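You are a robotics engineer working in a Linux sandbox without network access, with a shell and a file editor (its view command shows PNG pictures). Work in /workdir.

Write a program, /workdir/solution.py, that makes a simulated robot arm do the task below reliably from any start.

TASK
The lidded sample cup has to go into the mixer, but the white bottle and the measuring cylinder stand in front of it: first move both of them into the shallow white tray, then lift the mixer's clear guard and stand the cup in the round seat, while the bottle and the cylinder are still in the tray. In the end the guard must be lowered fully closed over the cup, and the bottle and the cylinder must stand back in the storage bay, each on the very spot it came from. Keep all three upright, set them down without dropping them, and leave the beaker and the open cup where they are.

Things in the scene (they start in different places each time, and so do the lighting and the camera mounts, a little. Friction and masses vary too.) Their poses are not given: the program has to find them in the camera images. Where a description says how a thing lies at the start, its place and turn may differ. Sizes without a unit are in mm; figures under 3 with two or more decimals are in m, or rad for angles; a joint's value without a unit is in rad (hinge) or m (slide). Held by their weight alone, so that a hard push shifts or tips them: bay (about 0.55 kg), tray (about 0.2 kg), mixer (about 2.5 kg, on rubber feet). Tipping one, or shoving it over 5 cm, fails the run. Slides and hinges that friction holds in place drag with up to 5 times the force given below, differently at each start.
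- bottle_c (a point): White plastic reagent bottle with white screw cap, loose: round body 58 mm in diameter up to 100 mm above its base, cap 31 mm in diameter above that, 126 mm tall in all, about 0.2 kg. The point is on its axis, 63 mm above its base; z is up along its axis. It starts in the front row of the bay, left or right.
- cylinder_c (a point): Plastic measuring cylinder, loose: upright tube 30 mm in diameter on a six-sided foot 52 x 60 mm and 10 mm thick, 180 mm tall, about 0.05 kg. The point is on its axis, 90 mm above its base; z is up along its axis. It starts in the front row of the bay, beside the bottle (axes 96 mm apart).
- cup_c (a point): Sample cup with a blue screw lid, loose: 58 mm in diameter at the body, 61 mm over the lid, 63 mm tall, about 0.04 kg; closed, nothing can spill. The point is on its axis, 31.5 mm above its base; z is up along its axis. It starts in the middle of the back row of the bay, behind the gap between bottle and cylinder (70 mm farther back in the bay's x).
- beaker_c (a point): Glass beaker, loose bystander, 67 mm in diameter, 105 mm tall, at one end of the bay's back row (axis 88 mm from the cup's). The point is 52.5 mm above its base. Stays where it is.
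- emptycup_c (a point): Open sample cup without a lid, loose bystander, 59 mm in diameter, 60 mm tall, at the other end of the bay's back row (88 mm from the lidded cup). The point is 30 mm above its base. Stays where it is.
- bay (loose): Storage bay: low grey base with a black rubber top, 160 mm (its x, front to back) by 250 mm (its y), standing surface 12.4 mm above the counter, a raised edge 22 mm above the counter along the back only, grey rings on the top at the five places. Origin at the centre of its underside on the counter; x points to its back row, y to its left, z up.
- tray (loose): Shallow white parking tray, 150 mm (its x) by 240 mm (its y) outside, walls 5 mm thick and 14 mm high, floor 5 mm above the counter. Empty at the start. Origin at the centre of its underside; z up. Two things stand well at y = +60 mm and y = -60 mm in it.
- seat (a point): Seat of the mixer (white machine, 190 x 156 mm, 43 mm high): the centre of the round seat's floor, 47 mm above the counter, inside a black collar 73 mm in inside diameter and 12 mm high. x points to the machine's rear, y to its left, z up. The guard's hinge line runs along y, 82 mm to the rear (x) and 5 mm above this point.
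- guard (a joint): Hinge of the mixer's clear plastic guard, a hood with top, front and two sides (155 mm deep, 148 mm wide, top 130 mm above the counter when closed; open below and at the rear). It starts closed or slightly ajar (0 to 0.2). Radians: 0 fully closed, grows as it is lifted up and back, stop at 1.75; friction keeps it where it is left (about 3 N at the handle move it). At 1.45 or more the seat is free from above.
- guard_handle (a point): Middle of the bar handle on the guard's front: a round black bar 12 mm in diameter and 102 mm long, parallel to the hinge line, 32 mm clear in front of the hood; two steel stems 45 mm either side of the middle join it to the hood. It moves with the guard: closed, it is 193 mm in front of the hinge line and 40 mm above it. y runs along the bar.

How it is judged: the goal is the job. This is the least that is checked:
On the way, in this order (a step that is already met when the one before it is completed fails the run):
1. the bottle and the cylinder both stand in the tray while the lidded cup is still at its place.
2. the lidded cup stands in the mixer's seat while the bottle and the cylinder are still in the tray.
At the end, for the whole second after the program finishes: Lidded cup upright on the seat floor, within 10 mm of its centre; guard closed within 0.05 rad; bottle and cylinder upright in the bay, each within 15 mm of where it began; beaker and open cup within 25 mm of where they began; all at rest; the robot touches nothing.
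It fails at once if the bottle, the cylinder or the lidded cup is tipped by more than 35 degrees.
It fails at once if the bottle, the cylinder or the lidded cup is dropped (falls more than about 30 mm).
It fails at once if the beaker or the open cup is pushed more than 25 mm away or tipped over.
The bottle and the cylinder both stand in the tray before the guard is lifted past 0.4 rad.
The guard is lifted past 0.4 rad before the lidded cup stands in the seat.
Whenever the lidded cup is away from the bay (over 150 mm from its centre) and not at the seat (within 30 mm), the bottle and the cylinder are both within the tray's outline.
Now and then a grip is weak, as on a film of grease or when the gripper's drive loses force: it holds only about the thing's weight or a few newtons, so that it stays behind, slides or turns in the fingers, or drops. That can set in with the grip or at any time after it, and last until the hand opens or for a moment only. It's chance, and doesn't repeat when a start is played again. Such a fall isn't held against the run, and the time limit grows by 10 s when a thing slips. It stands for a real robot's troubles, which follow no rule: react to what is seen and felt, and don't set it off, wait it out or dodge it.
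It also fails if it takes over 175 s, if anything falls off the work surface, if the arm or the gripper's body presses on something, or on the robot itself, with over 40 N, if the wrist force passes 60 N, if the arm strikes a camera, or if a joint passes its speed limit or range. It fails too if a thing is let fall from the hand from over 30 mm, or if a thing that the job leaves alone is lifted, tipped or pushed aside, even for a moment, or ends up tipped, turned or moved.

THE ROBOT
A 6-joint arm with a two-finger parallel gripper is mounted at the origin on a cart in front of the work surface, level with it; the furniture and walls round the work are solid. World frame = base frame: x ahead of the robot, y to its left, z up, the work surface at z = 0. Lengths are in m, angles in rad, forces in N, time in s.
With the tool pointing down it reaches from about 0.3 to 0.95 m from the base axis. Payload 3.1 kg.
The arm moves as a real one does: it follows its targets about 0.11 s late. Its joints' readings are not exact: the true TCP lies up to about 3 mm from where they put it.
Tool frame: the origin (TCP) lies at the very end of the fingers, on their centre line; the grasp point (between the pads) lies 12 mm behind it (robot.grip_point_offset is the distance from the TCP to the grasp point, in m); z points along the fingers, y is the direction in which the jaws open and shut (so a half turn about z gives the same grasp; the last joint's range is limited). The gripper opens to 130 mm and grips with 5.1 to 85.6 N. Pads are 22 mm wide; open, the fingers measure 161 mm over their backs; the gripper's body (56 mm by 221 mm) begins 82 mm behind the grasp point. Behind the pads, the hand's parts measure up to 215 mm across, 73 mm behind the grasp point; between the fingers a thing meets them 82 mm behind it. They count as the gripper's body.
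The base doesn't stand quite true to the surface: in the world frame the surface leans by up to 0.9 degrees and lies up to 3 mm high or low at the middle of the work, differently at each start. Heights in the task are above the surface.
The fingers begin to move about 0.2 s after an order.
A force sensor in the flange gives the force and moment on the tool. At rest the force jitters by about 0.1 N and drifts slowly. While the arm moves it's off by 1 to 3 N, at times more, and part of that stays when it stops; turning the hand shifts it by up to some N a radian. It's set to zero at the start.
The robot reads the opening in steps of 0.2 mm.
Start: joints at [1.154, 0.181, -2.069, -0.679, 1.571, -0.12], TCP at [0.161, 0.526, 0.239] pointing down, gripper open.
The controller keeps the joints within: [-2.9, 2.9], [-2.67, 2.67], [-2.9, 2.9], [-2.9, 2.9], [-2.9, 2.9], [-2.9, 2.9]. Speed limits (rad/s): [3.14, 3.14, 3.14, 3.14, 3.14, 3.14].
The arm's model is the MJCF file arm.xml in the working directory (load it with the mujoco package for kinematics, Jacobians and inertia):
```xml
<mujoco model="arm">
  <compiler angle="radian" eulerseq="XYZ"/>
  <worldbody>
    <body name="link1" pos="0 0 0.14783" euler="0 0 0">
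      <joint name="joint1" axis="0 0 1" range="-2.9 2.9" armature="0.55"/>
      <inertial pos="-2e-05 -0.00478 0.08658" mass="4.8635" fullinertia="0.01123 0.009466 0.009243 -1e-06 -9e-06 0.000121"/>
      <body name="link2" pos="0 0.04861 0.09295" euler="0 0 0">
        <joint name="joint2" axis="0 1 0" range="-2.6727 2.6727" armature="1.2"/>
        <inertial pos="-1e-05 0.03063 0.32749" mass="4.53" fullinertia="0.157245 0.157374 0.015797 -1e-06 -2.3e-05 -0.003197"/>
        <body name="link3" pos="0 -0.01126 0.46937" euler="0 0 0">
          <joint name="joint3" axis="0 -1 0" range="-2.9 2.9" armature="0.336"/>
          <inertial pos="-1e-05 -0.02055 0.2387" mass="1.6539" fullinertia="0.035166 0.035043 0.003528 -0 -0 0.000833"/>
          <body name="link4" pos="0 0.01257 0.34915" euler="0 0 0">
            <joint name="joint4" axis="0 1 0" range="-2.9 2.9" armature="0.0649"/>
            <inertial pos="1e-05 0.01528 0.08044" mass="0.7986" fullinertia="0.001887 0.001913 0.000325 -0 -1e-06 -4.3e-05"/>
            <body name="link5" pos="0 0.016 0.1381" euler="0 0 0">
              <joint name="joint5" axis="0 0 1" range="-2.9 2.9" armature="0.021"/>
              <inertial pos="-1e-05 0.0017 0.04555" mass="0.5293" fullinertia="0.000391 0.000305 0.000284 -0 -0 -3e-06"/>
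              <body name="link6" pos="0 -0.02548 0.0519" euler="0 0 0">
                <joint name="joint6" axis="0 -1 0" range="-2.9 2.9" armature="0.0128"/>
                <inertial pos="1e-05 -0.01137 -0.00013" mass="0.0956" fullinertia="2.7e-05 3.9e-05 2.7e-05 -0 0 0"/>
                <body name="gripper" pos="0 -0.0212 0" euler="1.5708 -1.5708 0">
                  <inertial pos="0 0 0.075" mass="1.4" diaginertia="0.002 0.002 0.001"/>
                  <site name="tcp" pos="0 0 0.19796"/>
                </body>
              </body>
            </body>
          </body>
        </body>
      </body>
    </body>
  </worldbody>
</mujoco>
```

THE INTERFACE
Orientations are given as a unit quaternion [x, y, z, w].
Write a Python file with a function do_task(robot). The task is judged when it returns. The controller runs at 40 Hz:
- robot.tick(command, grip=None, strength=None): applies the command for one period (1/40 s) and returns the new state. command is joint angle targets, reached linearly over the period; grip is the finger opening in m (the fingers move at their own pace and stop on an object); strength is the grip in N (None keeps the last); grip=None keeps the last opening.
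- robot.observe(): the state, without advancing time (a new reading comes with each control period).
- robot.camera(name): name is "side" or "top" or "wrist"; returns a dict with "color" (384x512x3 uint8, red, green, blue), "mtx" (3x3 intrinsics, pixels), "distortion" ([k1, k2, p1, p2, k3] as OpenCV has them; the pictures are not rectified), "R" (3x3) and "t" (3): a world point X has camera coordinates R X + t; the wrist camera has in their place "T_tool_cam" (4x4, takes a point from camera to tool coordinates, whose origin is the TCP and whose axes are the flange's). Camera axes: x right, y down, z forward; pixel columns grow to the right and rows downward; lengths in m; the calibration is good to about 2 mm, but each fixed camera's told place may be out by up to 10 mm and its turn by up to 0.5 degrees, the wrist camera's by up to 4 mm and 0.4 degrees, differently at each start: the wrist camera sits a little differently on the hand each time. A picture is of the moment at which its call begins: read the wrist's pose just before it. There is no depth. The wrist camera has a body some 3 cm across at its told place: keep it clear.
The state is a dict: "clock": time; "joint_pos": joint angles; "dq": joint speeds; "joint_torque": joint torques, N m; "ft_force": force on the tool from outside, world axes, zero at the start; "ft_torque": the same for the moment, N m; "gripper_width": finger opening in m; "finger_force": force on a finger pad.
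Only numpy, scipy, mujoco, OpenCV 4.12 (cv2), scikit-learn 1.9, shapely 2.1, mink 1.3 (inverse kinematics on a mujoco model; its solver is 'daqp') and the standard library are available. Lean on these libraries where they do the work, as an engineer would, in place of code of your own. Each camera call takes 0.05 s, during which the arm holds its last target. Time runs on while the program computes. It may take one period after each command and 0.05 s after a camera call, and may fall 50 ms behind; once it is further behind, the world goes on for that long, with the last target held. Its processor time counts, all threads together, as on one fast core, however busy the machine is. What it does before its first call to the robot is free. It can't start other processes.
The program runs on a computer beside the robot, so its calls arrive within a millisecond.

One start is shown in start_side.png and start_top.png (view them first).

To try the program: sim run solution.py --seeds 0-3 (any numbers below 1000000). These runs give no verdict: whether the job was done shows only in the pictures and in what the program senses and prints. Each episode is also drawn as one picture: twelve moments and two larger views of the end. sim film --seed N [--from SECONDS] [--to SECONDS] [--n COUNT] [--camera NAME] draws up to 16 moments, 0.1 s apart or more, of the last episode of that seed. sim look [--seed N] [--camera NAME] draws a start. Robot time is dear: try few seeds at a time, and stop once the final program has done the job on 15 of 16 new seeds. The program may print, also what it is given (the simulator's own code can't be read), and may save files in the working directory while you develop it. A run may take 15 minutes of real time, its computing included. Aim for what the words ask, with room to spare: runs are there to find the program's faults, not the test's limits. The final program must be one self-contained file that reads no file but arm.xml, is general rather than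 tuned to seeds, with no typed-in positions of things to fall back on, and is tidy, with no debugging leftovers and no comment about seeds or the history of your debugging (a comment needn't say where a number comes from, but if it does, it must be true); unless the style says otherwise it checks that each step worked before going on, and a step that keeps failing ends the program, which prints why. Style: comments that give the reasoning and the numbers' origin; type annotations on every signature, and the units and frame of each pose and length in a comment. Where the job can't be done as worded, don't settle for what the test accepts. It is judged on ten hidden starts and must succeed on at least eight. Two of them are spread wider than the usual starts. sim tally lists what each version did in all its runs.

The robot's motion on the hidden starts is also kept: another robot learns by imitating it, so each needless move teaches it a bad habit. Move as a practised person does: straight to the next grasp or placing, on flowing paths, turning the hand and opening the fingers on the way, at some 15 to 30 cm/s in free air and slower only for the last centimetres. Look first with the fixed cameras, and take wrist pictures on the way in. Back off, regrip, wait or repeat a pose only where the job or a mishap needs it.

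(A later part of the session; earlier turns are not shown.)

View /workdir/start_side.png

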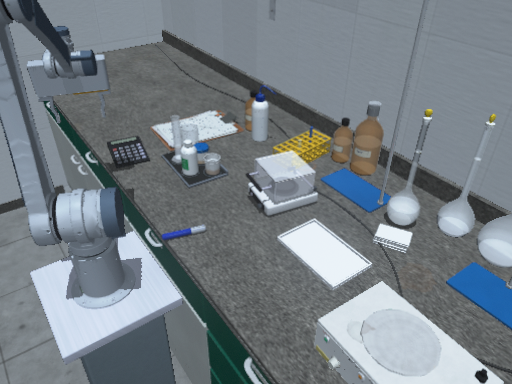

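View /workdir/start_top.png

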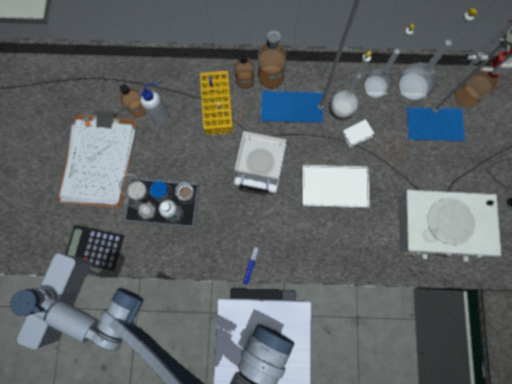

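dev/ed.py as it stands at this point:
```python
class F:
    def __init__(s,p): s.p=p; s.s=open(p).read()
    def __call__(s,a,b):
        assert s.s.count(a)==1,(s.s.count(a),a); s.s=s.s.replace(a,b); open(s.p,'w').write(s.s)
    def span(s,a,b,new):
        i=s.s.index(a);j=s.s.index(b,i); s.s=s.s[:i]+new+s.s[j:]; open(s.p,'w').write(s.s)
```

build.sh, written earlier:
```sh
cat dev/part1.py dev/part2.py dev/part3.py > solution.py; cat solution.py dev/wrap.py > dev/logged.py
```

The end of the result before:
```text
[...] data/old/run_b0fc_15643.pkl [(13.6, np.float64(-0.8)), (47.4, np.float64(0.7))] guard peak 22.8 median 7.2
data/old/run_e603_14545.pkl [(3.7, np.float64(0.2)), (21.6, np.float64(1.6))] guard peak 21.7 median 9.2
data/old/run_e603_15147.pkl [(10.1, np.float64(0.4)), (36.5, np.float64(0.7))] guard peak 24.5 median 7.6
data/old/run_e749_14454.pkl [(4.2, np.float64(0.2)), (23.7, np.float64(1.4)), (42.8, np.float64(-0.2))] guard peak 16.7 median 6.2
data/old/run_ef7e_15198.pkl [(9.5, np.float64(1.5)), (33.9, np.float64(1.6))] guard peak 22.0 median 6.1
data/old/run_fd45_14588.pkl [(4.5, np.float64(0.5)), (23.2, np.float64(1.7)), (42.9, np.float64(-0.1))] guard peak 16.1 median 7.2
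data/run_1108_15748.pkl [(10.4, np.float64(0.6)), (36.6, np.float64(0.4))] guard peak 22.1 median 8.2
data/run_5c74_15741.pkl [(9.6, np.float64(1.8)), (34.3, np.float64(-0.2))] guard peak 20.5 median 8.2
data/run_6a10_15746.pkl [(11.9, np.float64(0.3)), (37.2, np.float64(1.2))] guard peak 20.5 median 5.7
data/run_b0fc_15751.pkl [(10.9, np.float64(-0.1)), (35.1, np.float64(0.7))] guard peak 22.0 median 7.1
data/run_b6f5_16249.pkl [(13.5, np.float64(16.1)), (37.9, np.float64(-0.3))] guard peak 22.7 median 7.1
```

```bash
cd /workdir && python - <<'E'
import sys; sys.path.insert(0,'dev'); from ed import F
r=F('dev/part3.py')
r('''# before it reaches the counter, instead of being dragged over. The grips hold ten times the weight
# and more, yet would slide before the wrist's 60 N if a vessel were pressed down.
''','''# before it reaches the counter, instead of being dragged over. On the bottle's 26 mm cap they stay
# 9 mm short of the shoulder, on which they would wedge. The grips are ten times the weight and
# more, yet light enough to slide if a vessel were pressed down hard.
''')
r('Grip(0.126, 0.029, 0.100, 0.021,','Grip(0.126, 0.029, 0.100, 0.017,')
r('''            if np.linalg.norm(arm.push(), axis=1).min() > 15:  # far above the sensor's error, N
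''','''            # A bump is a force that arises, not one that ends, and far exceeds the sensor's error; N.
            if np.linalg.norm(arm.push(), axis=1).min() > 15 and np.linalg.norm(arm.forces[-1]) > 10:
''')
E
sh dev/build.sh; md5sum solution.py; awk 'length>120' solution.py; python dev/mock.py 0 20 1.35 | tail -3; sim run solution.py --seeds 108,200-202
```

```text
ed4cf1e0a0c27070b5d411ba8c2a3270  solution.py
17 ok t 45 q3 -2.82 q6 2.49 dq 1.6 | gap 12(3) detour 1.7(7) turn 6.6 carry 0.09(6) xmin 0.25 cpu 0.014 
18 ok t 47 q3 -2.59 q6 2.14 dq 1.4 | gap 13(2) detour 1.7(7) turn 7.7 carry 0.08(6) xmin 0.40 cpu 0.014 
19 ok t 47 q3 -2.73 q6 2.58 dq 1.4 | gap 15(10) detour 1.8(6) turn 4.6 carry 0.15(6) xmin 0.31 cpu 0.014 
seed 108: ran (52.26 s, 0.06 s of it while the program computed)
  peaks (forces smoothed over 0.04 s; joint_speed as a share of its limit): {'wrist_N': 20.16, 'joint_speed': 0.47}
  printed:
    done
seed 200: ran (44.48 s, 0.07 s of it while the program computed)
  peaks (forces smoothed over 0.04 s; joint_speed as a share of its limit): {'wrist_N': 21.12, 'joint_speed': 0.47}
  printed:
    done
seed 201: ran (48.46 s, 0.06 s of it while the program computed)
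  peaks (forces smoothed over 0.04 s; joint_speed as a share of its limit): {'wrist_N': 17.24, 'joint_speed': 0.49}
  printed:
    done
seed 202: ran (48.12 s, 0.07 s of it while the program computed)
  peaks (forces smoothed over 0.04 s; joint_speed as a share of its limit): {'wrist_N': 19.31, 'joint_speed': 0.45}
  printed:
    done
seed 108 drawn, picture: /workdir/pics/film_38_108.png
seed 200 drawn, picture: /workdir/pics/film_38_200.png
seed 201 drawn, picture: /workdir/pics/film_38_201.png
seed 202 drawn, picture: /workdir/pics/film_38_202.png
4 run
```

View /workdir/pics/film_38_200.png

View /workdir/pics/film_38_201.png

View /workdir/pics/film_38_202.png

View /workdir/pics/film_38_108.png

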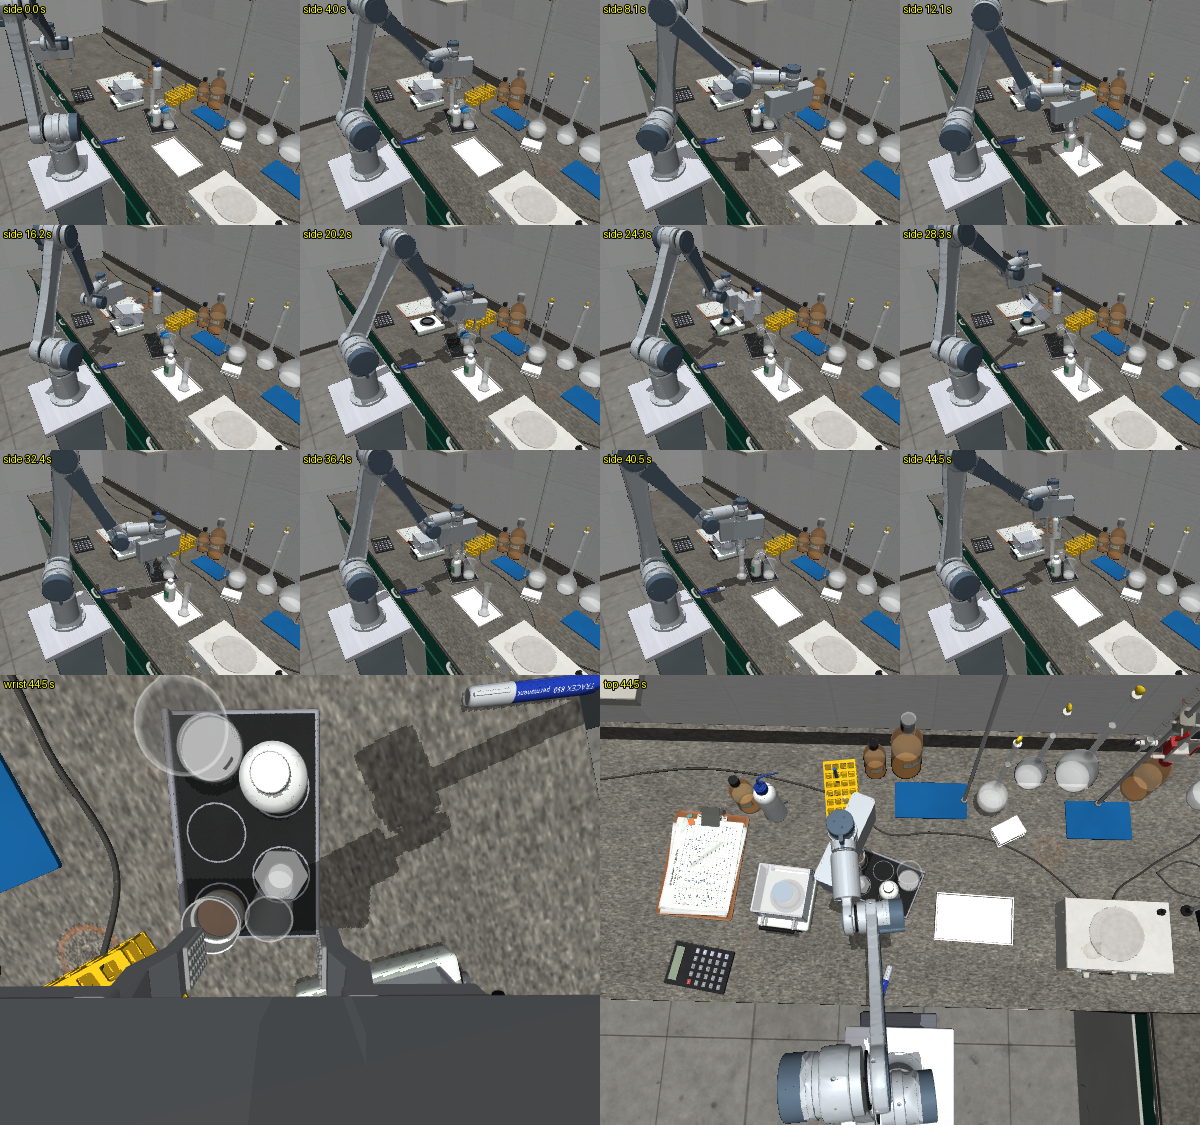

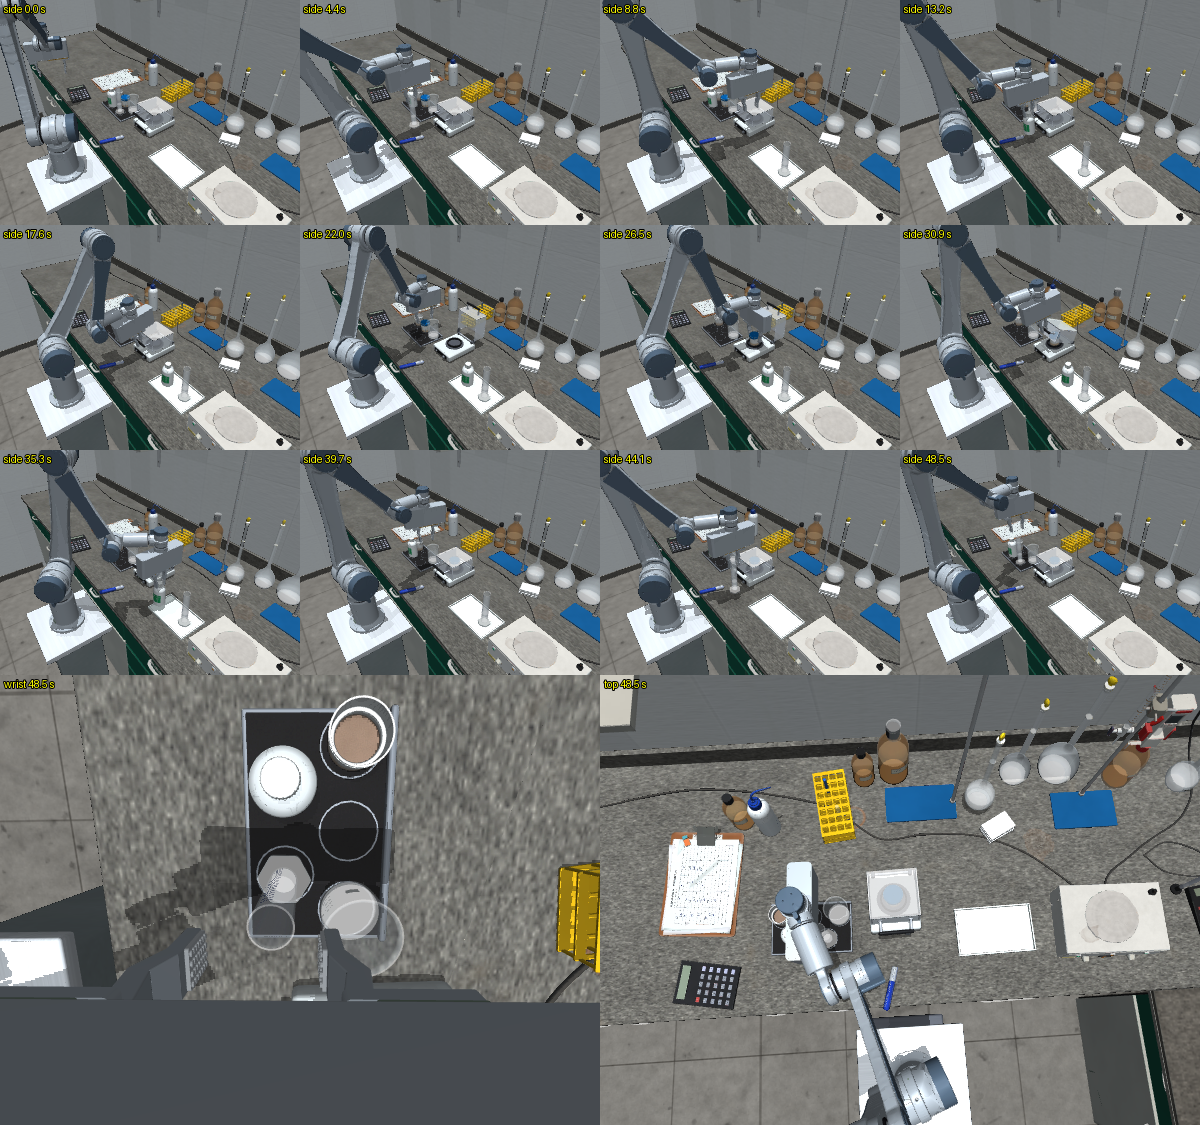

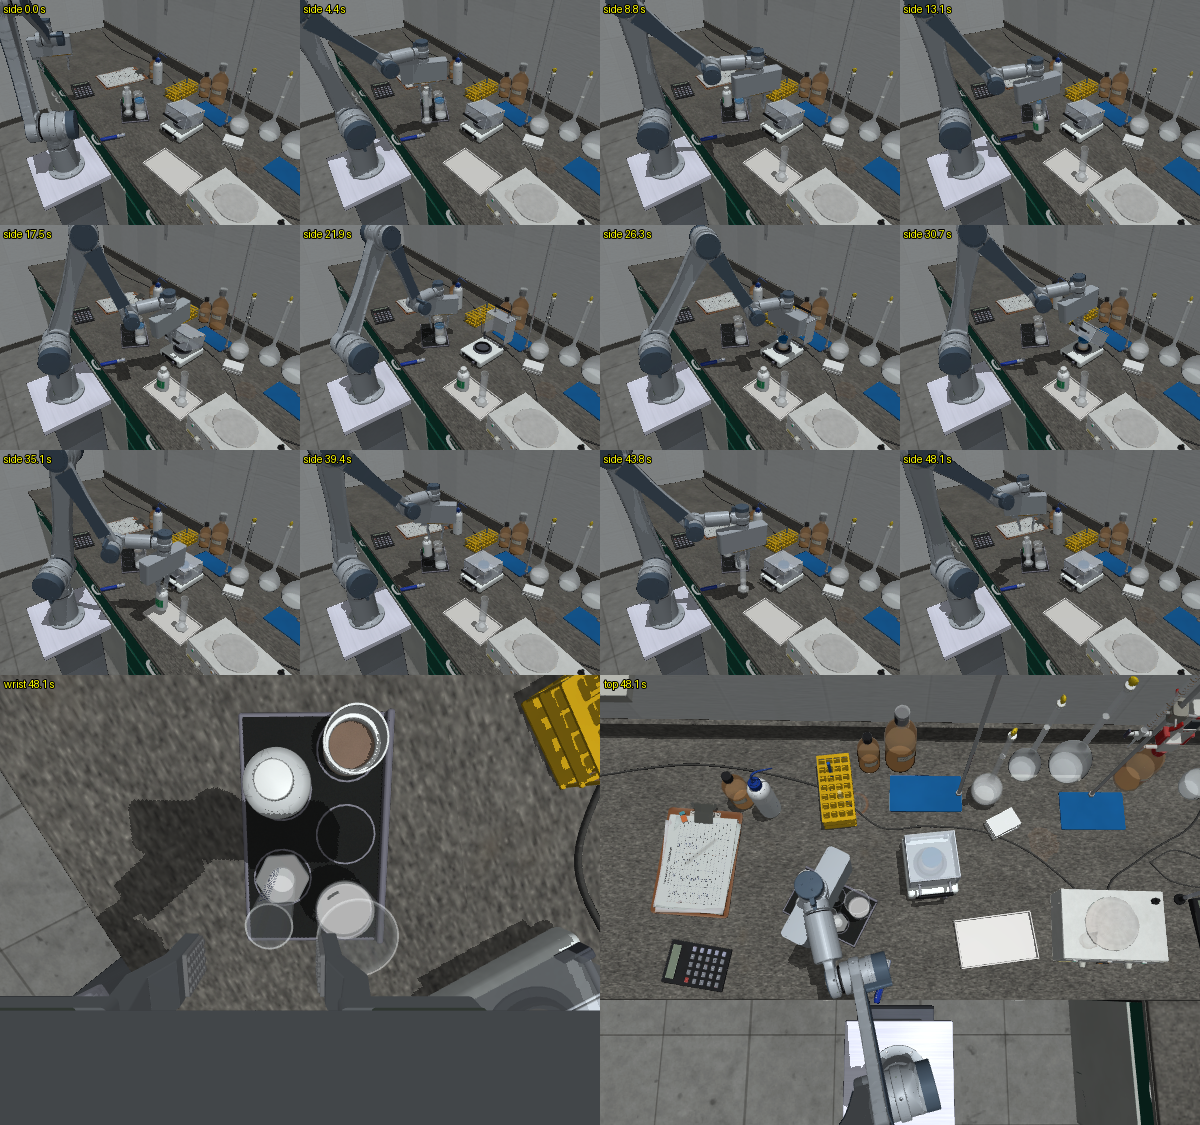

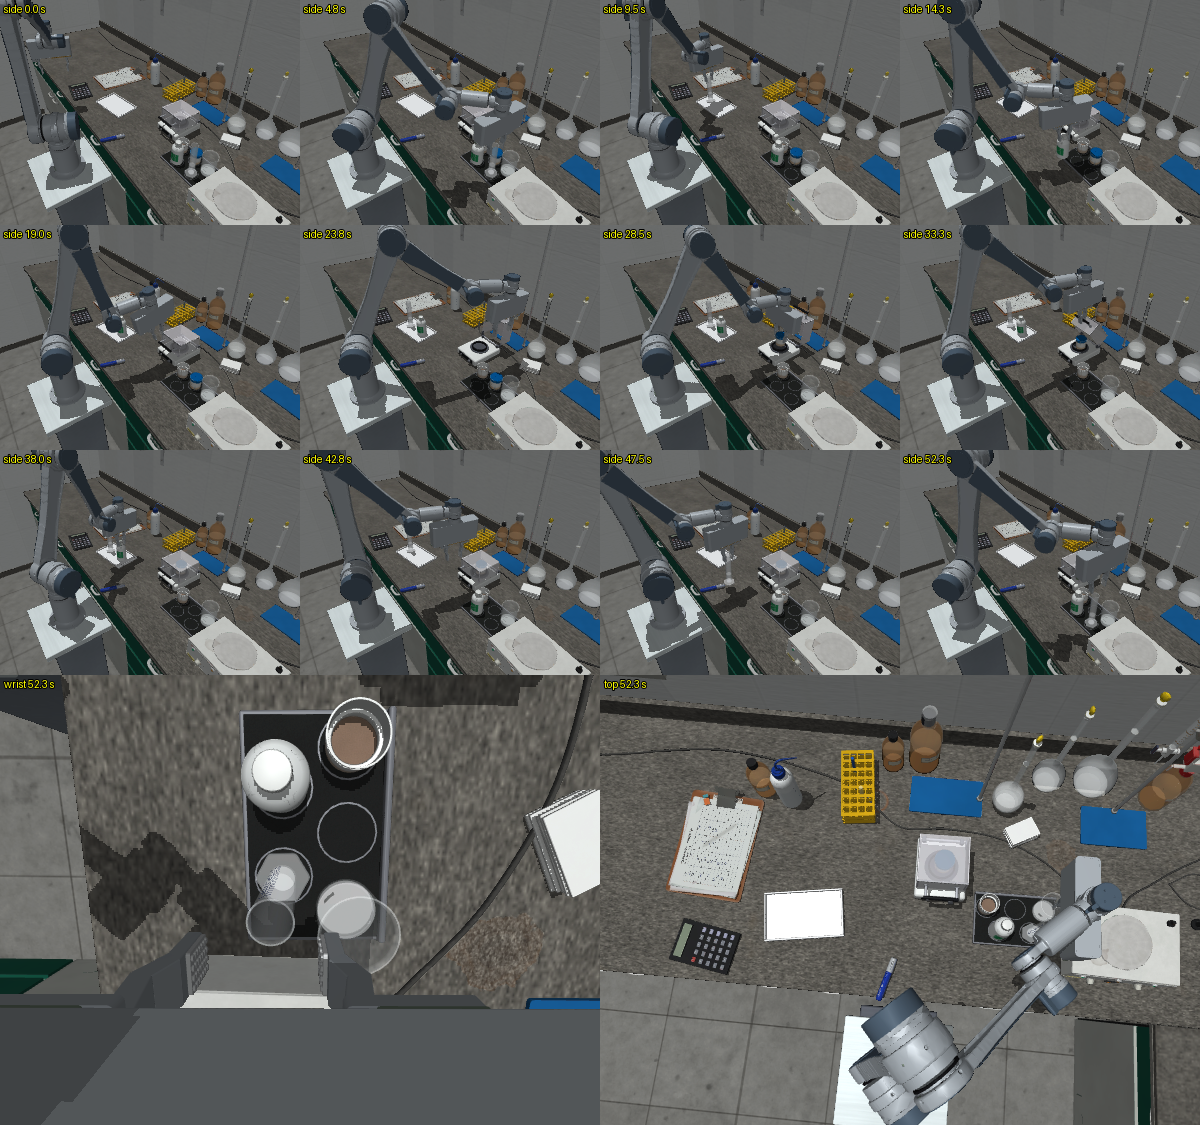

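```bash
cd /workdir && sim run solution.py --seeds 203-206
```

```text
seed 203: ran (48.52 s, 0.07 s of it while the program computed)
  peaks (forces smoothed over 0.04 s; joint_speed as a share of its limit): {'wrist_N': 17.47, 'joint_speed': 0.48}
  printed:
    done
seed 204: ran (48.39 s, 0.07 s of it while the program computed)
  peaks (forces smoothed over 0.04 s; joint_speed as a share of its limit): {'wrist_N': 22.08, 'joint_speed': 0.45}
  printed:
    done
seed 205: ran (49.72 s, 0.09 s of it while the program computed)
  peaks (forces smoothed over 0.04 s; joint_speed as a share of its limit): {'wrist_N': 16.5, 'joint_speed': 0.45}
  printed:
    done
seed 206: ran (48.39 s, 0.07 s of it while the program computed)
  peaks (forces smoothed over 0.04 s; joint_speed as a share of its limit): {'wrist_N': 24.81, 'joint_speed': 0.5}
  printed:
    done
seed 203 drawn, picture: /workdir/pics/film_42_203.png
seed 204 drawn, picture: /workdir/pics/film_42_204.png
seed 205 drawn, picture: /workdir/pics/film_42_205.png
seed 206 drawn, picture: /workdir/pics/film_42_206.png
4 run
```

View /workdir/pics/film_42_203.png

View /workdir/pics/film_42_204.png

View /workdir/pics/film_42_205.png

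View /workdir/pics/film_42_206.png

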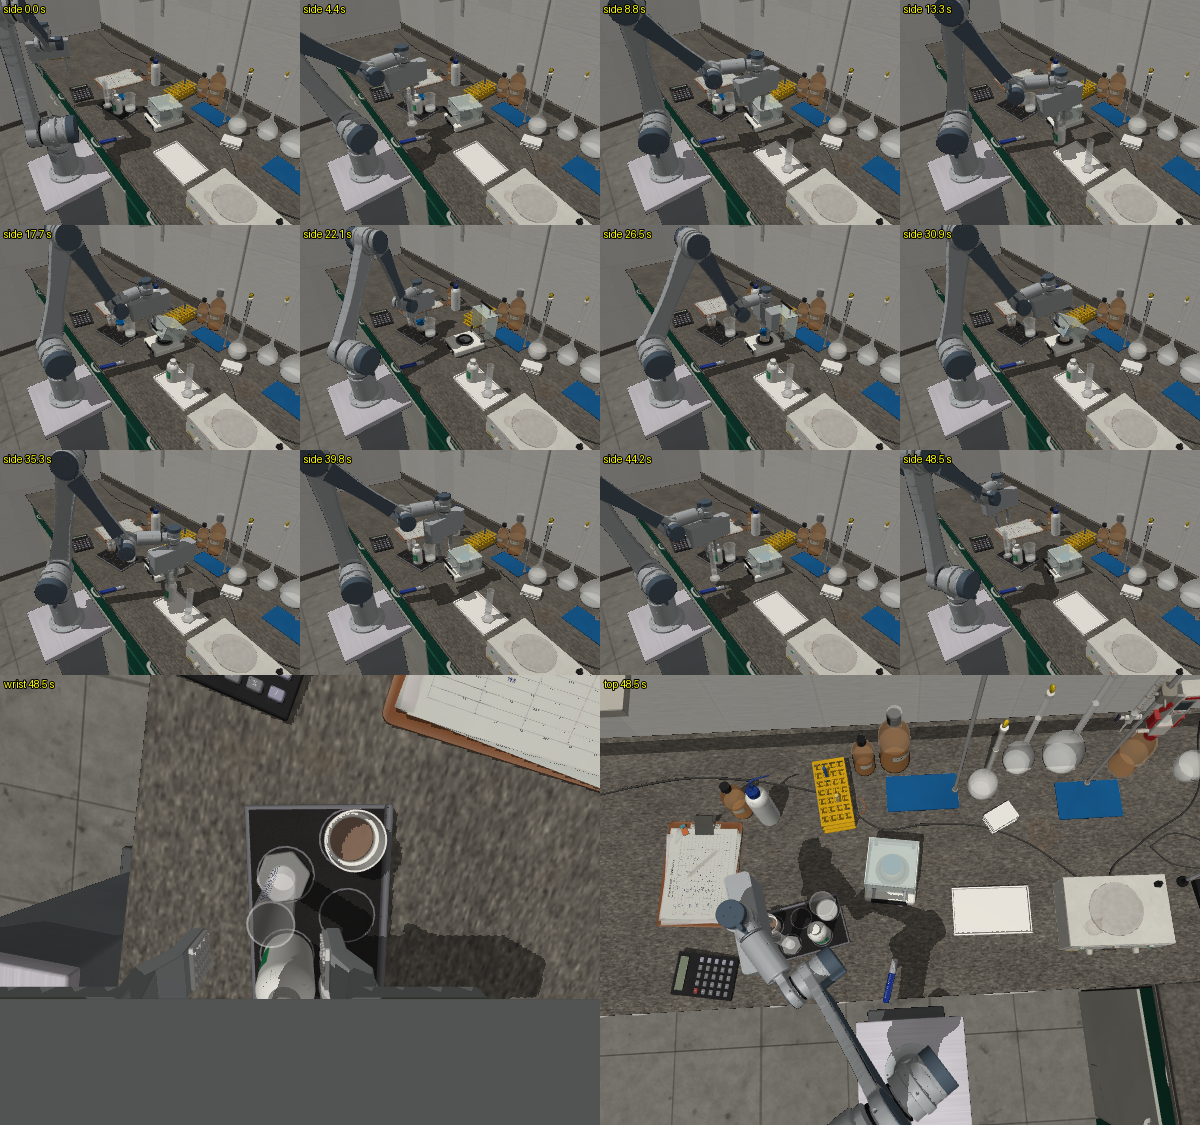

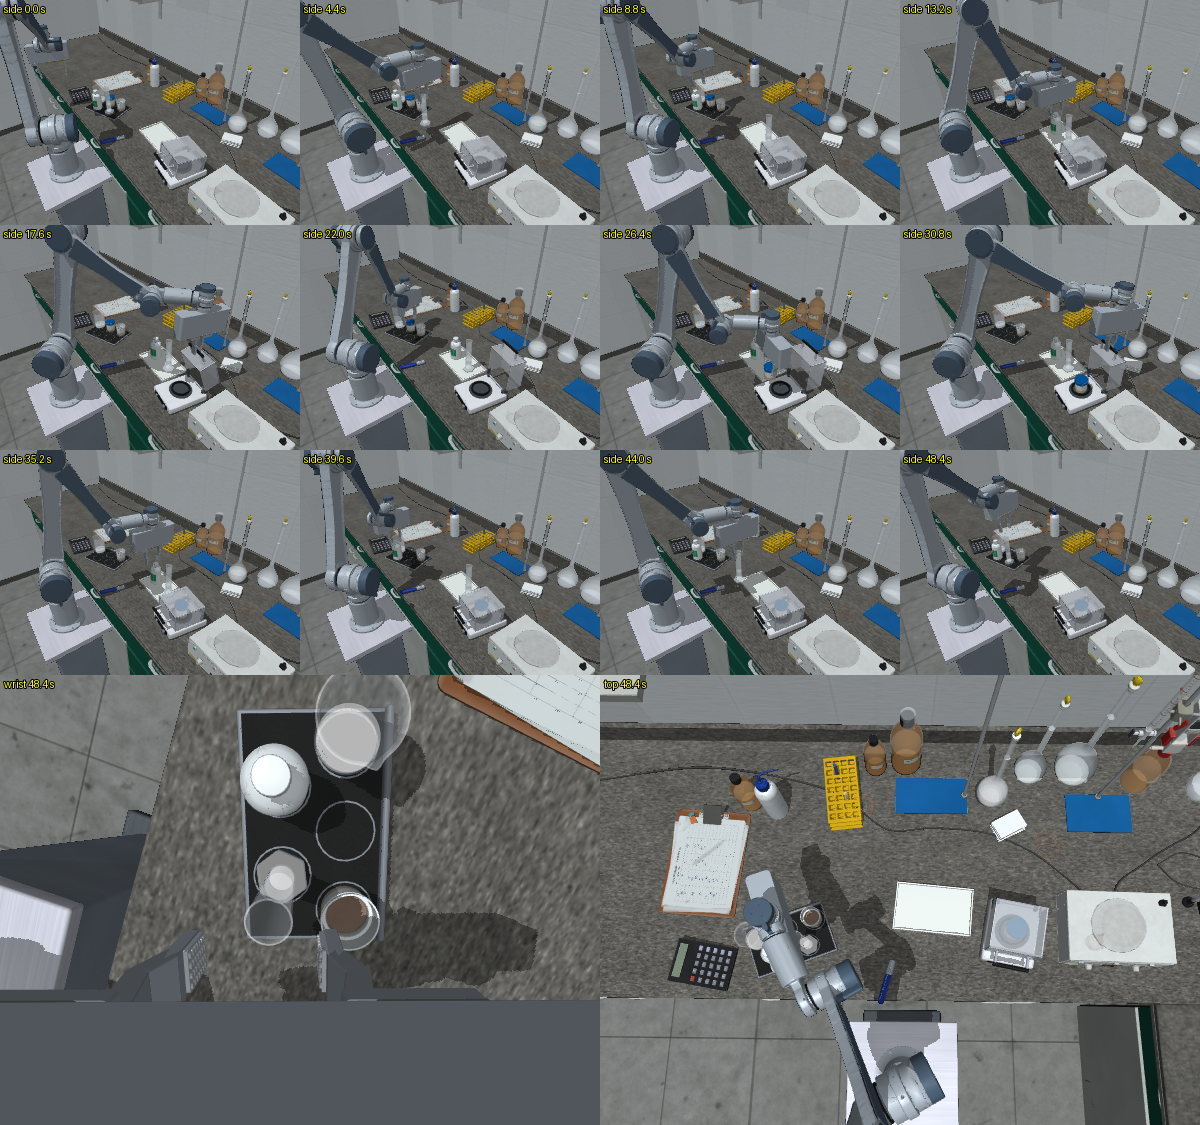

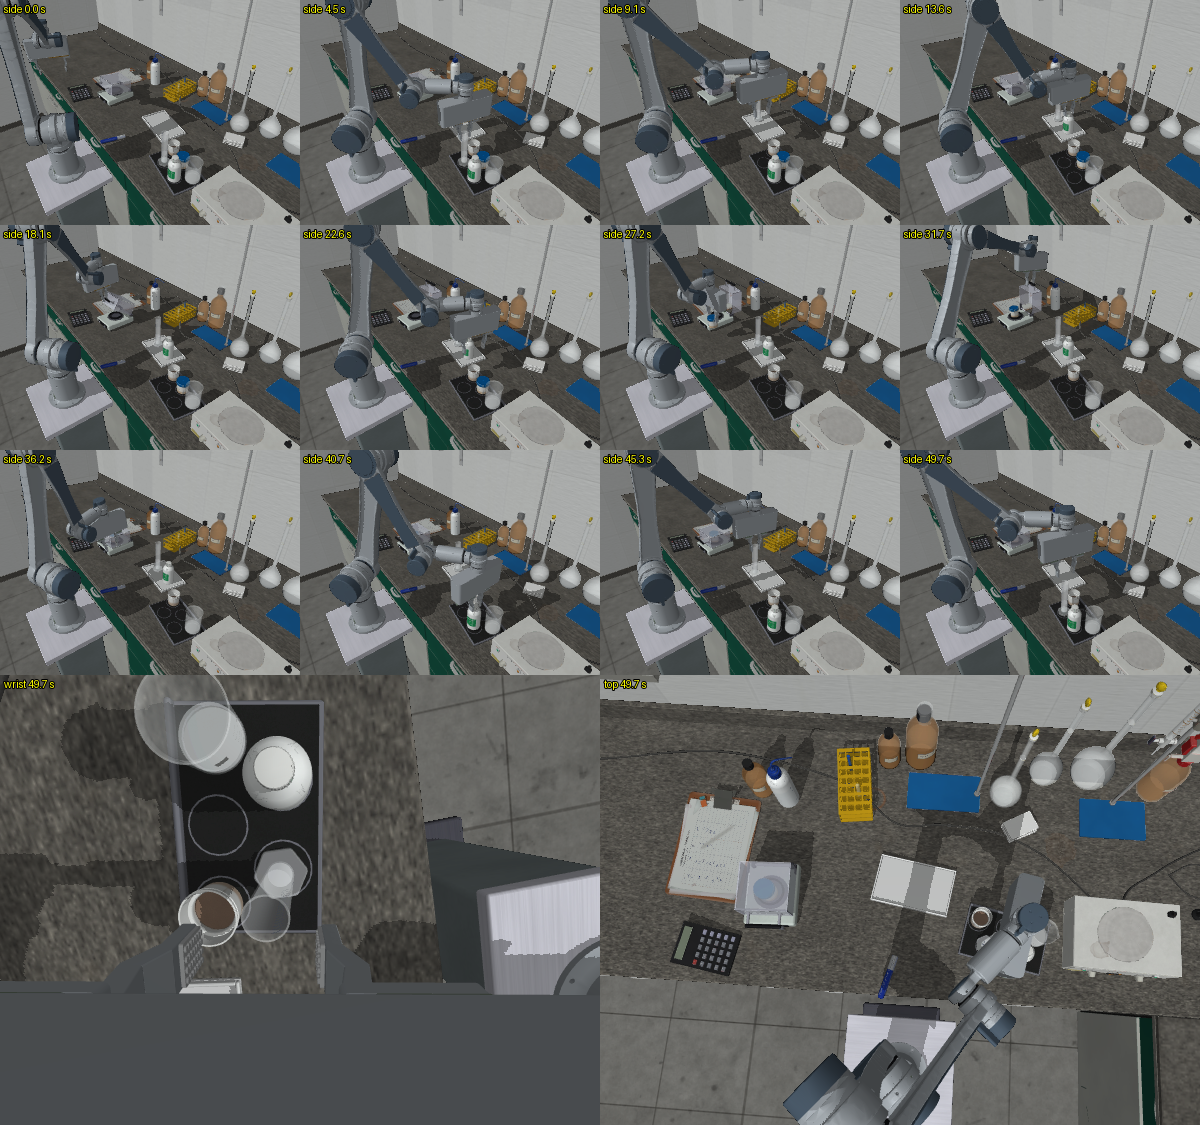

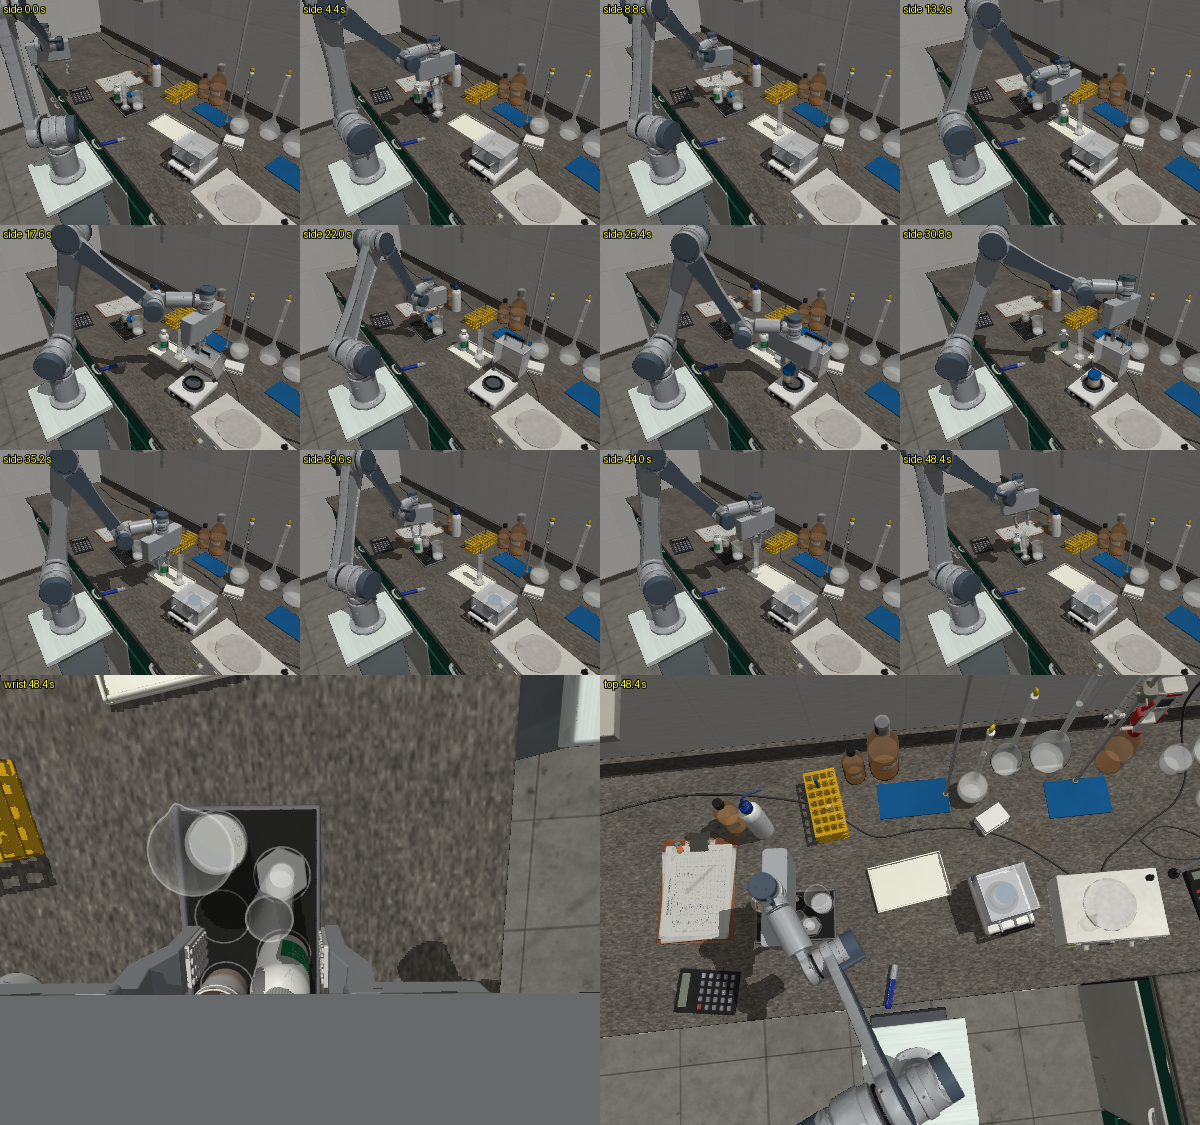

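```bash
cd /workdir && sim run solution.py --seeds 207-211
```

```text
seed 207: ran (54.48 s, 0.07 s of it while the program computed)
  peaks (forces smoothed over 0.04 s; joint_speed as a share of its limit): {'wrist_N': 15.48, 'joint_speed': 0.51}
  printed:
    the cup has slid 8 mm in the fingers
    done
seed 208: ran (50.8 s, 0.07 s of it while the program computed)
  peaks (forces smoothed over 0.04 s; joint_speed as a share of its limit): {'wrist_N': 19.84, 'joint_speed': 0.49}
  printed:
    done
seed 209: ran (51.9 s, 0.07 s of it while the program computed)
  peaks (forces smoothed over 0.04 s; joint_speed as a share of its limit): {'wrist_N': 17.84, 'joint_speed': 0.49}
  printed:
    done
seed 210: ran (35.9 s, 0.07 s of it while the program computed)
  peaks (forces smoothed over 0.04 s; joint_speed as a share of its limit): {'wrist_N': 22.66, 'joint_speed': 0.51}
  printed:
    the guard is not where it was led
    given up: the guard's handle is not to be seen
seed 211: ran (45.13 s, 0.06 s of it while the program computed)
  peaks (forces smoothed over 0.04 s; joint_speed as a share of its limit): {'wrist_N': 21.8, 'joint_speed': 0.43}
  printed:
    done
seed 207 drawn, picture: /workdir/pics/film_47_207.png
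seed 208 drawn, picture: /workdir/pics/film_47_208.png
seed 209 drawn, picture: /workdir/pics/film_47_209.png
seed 210 drawn, picture: /workdir/pics/film_47_210.png
seed 211 drawn, picture: /workdir/pics/film_47_211.png
5 run
```

View /workdir/pics/film_47_210.png

View /workdir/pics/film_47_207.png

```bash
cd /workdir && sim film --seed 210 --from 31 --to 35.9 --n 12 --camera wrist; sim film --seed 207 --from 25 --to 33 --n 16 --camera wrist
```

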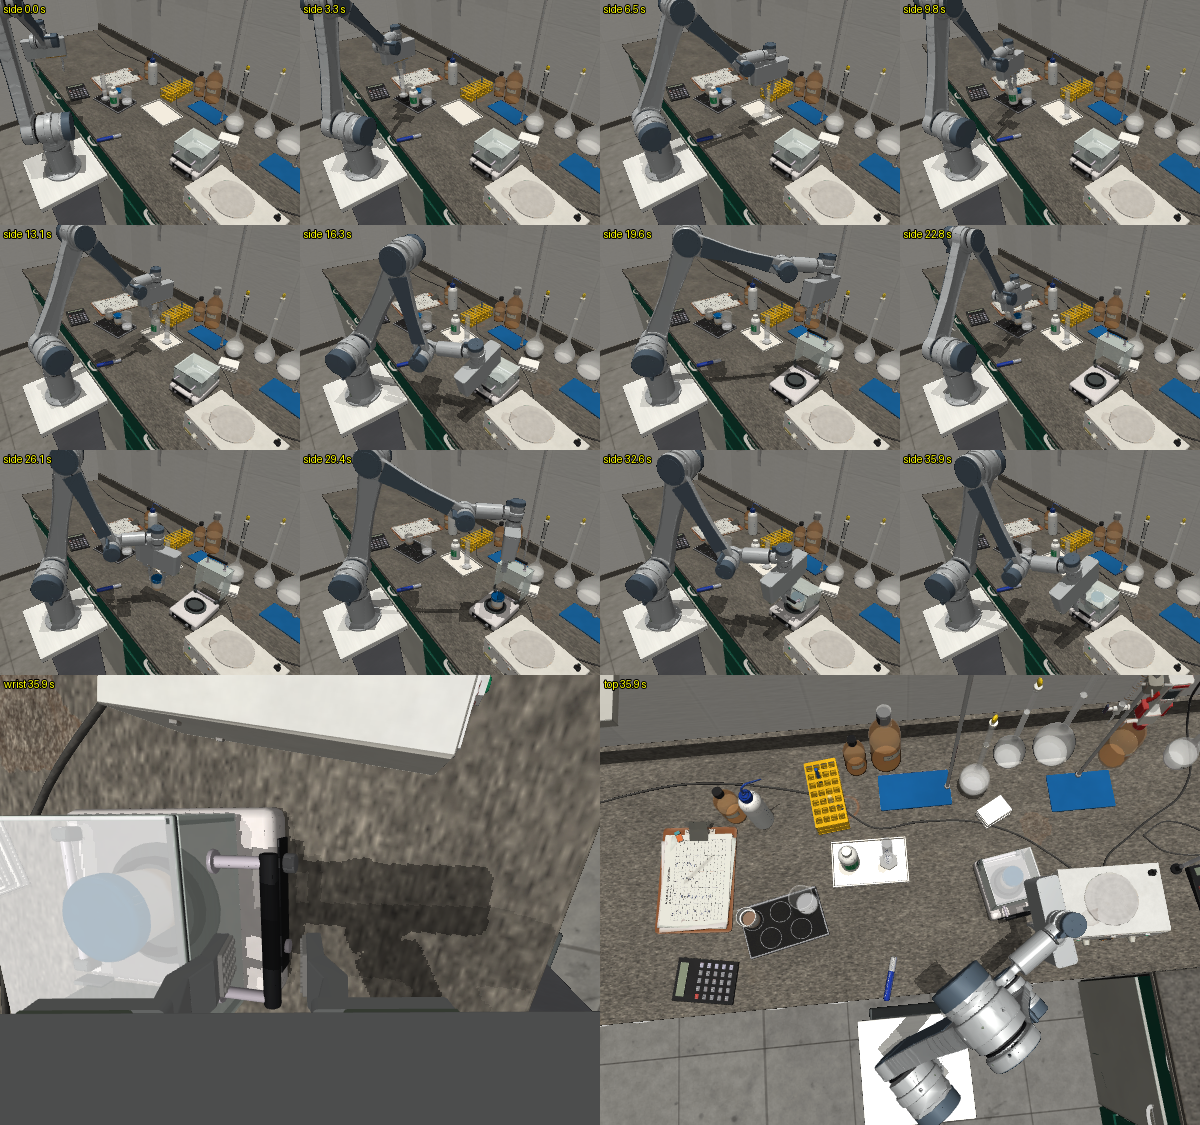

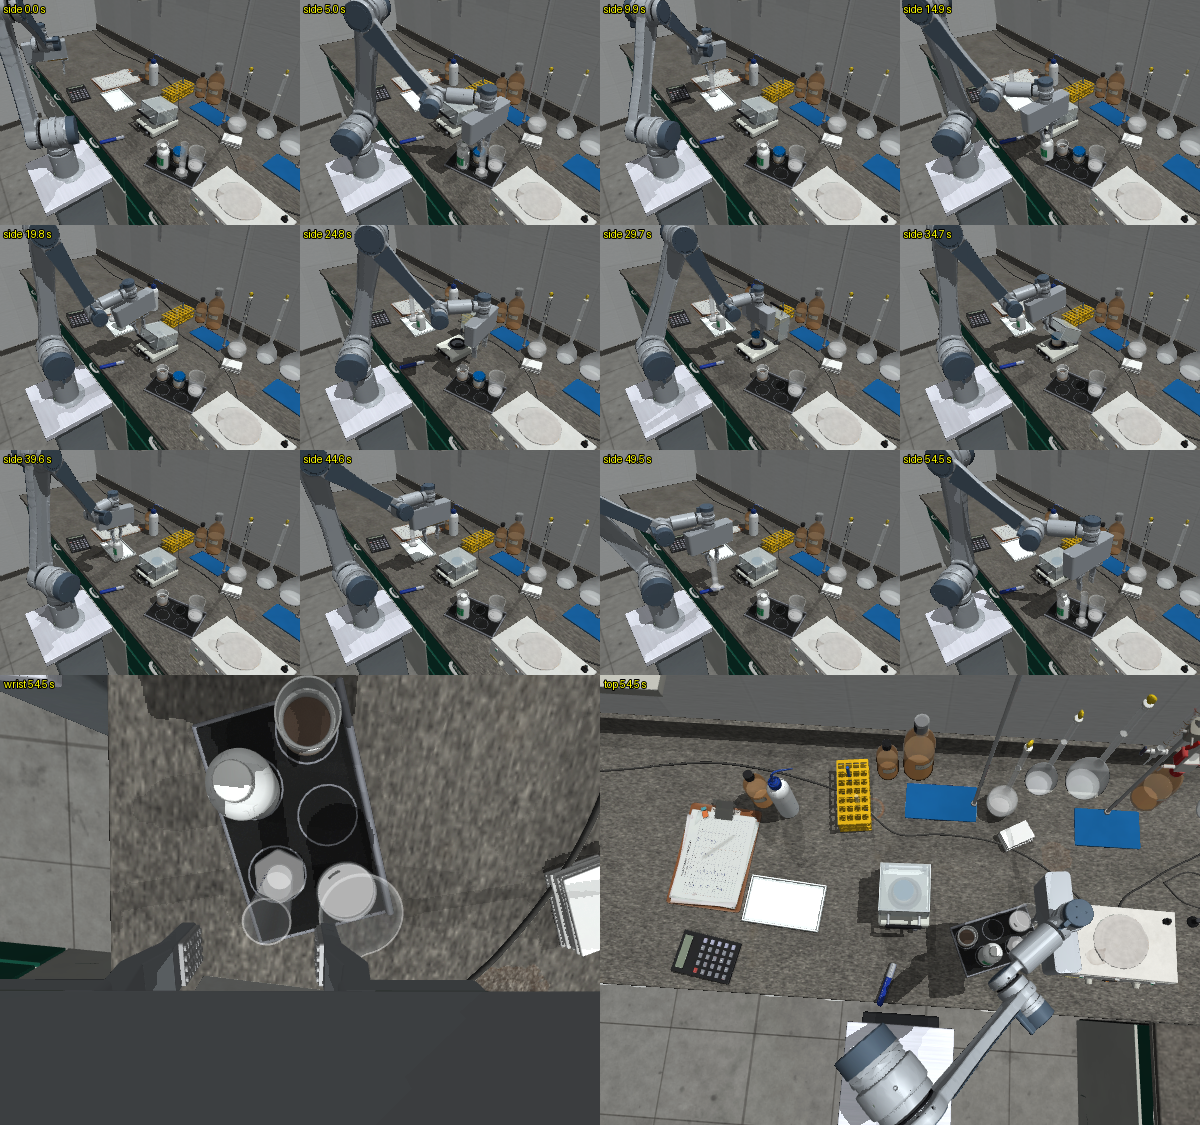

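```text
picture: /workdir/pics/part_10_210.png
picture: /workdir/pics/part_11_207.png
```

View /workdir/pics/part_11_207.png

View /workdir/pics/part_10_210.png

```bash
cd /workdir && sim run dev/logged.py --seeds 210; cat dev/show.py
```

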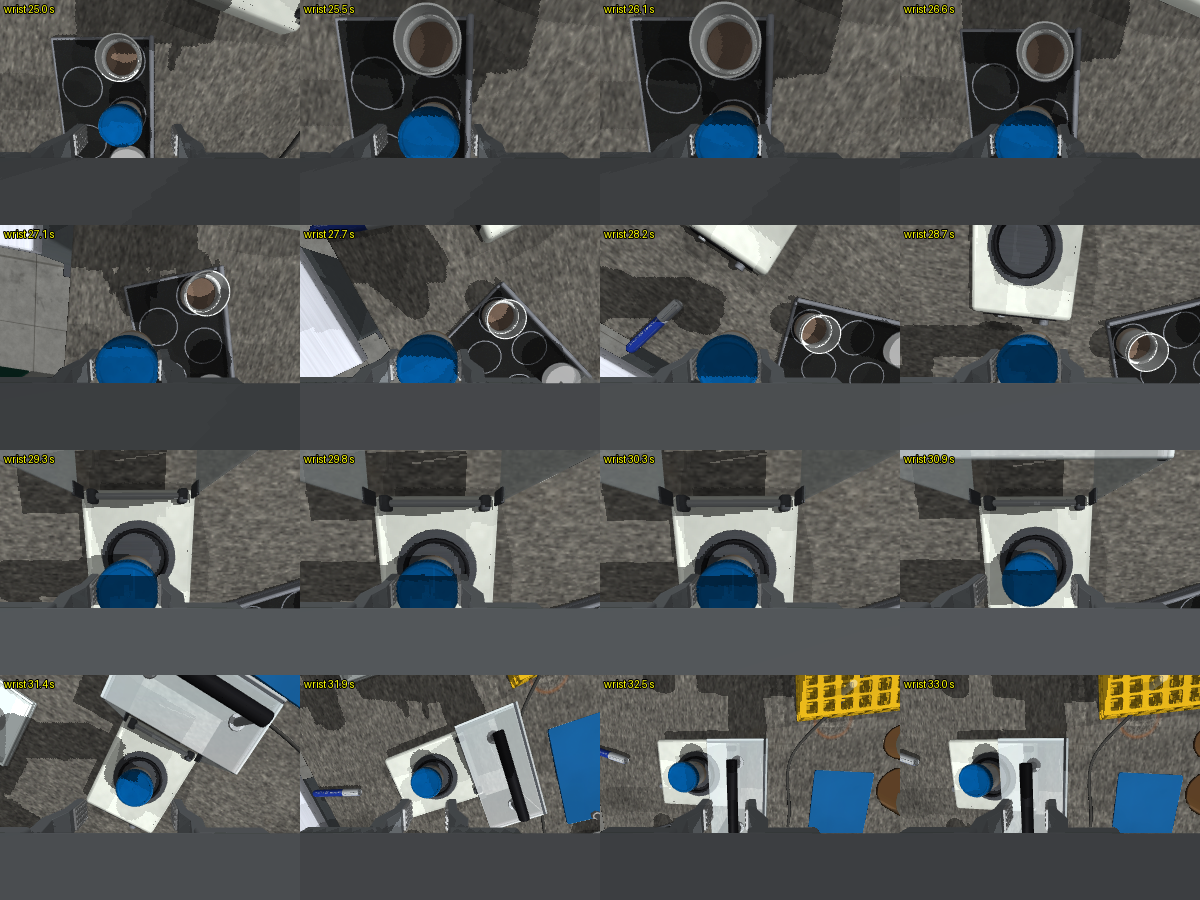

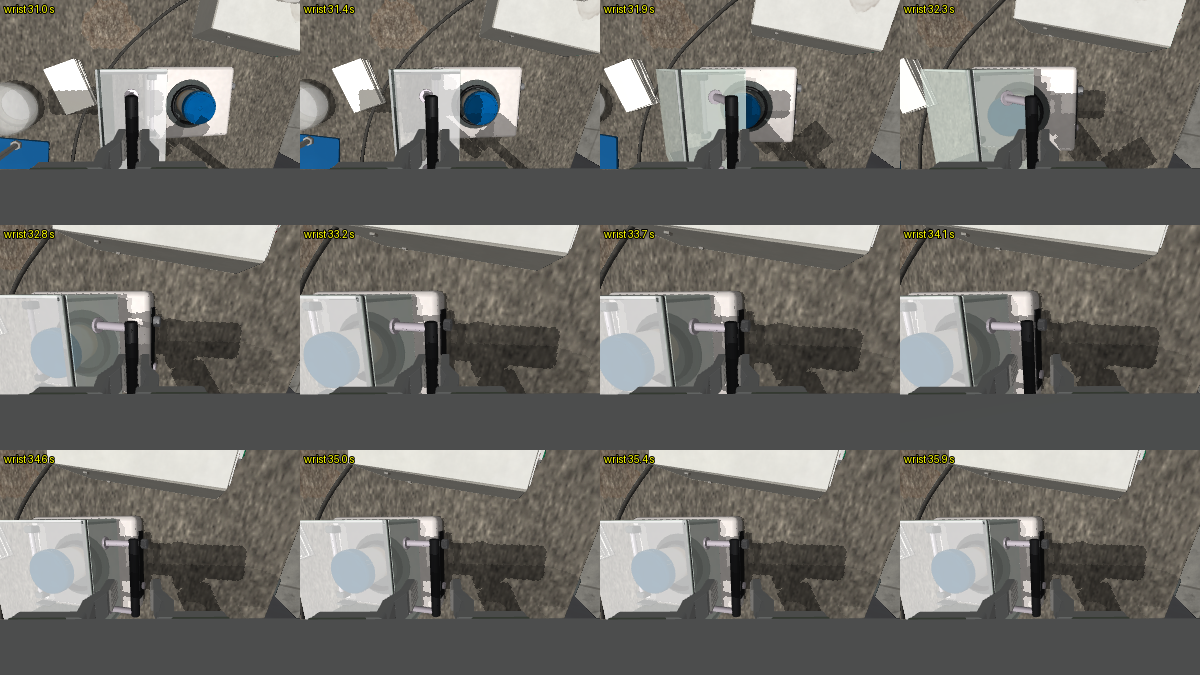

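```text
seed 210: ran (35.9 s, 0.07 s of it while the program computed)
  peaks (forces smoothed over 0.04 s; joint_speed as a share of its limit): {'wrist_N': 22.66, 'joint_speed': 0.51}
  printed:
    the guard is not where it was led
    given up: the guard's handle is not to be seen
    data/run_e97e_16646.pkl
seed 210 drawn, picture: /workdir/pics/film_48_210.png
1 run
import sys;sys.path[:0]=['dev','.']
import solution as S,pickle,numpy as np,cv2
from viz import *
np.set_printoptions(precision=4,suppress=True,linewidth=220)
R=pickle.load(open(sys.argv[1],'rb'));t0,t1=(float(sys.argv[2]),float(sys.argv[3])) if len(sys.argv)>2 else (0,999)
ims=[]
for f in R['fits']:
    n,t,c=R['shots'][f['shot']]
    if not t0<=t<=t1: continue
    sc=S.Scene();sc.mean=f['state'];sc.held=f['held'];p=S.Picture(c,f['tool'],f['rate'],f['opening'])
    b=f['bodies'][0];sl=sc.slot[b]
    print(f'{t:5.1f}',b,sc[b],'d',((f['state']-f['before'])[sl]*1e3).round(1),'g%.3f d%.0f'%(sc['guard'][0],sc['delay'][0]*1e3),'w',(sc['wrist']*1e3).round(1),' '.join(f'{k}:{a}/{n}' for k,(a,n) in f['matched'].items()))
    s=2 if t1-t0<8 else 1
    im=overlay(S,sc,p,f['bodies'],s=s)[:300*s].copy();cv2.putText(im,f'{t:.1f} {b}',(5,20),0,.6,(0,255,255),2);ims.append(im)
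n=2 if s==2 else 4;m=6 if s==2 else 24
for k in range(0,len(ims),m): cv2.imwrite(f'm{k//m}.png',mont(ims[k:k+m],n))
```

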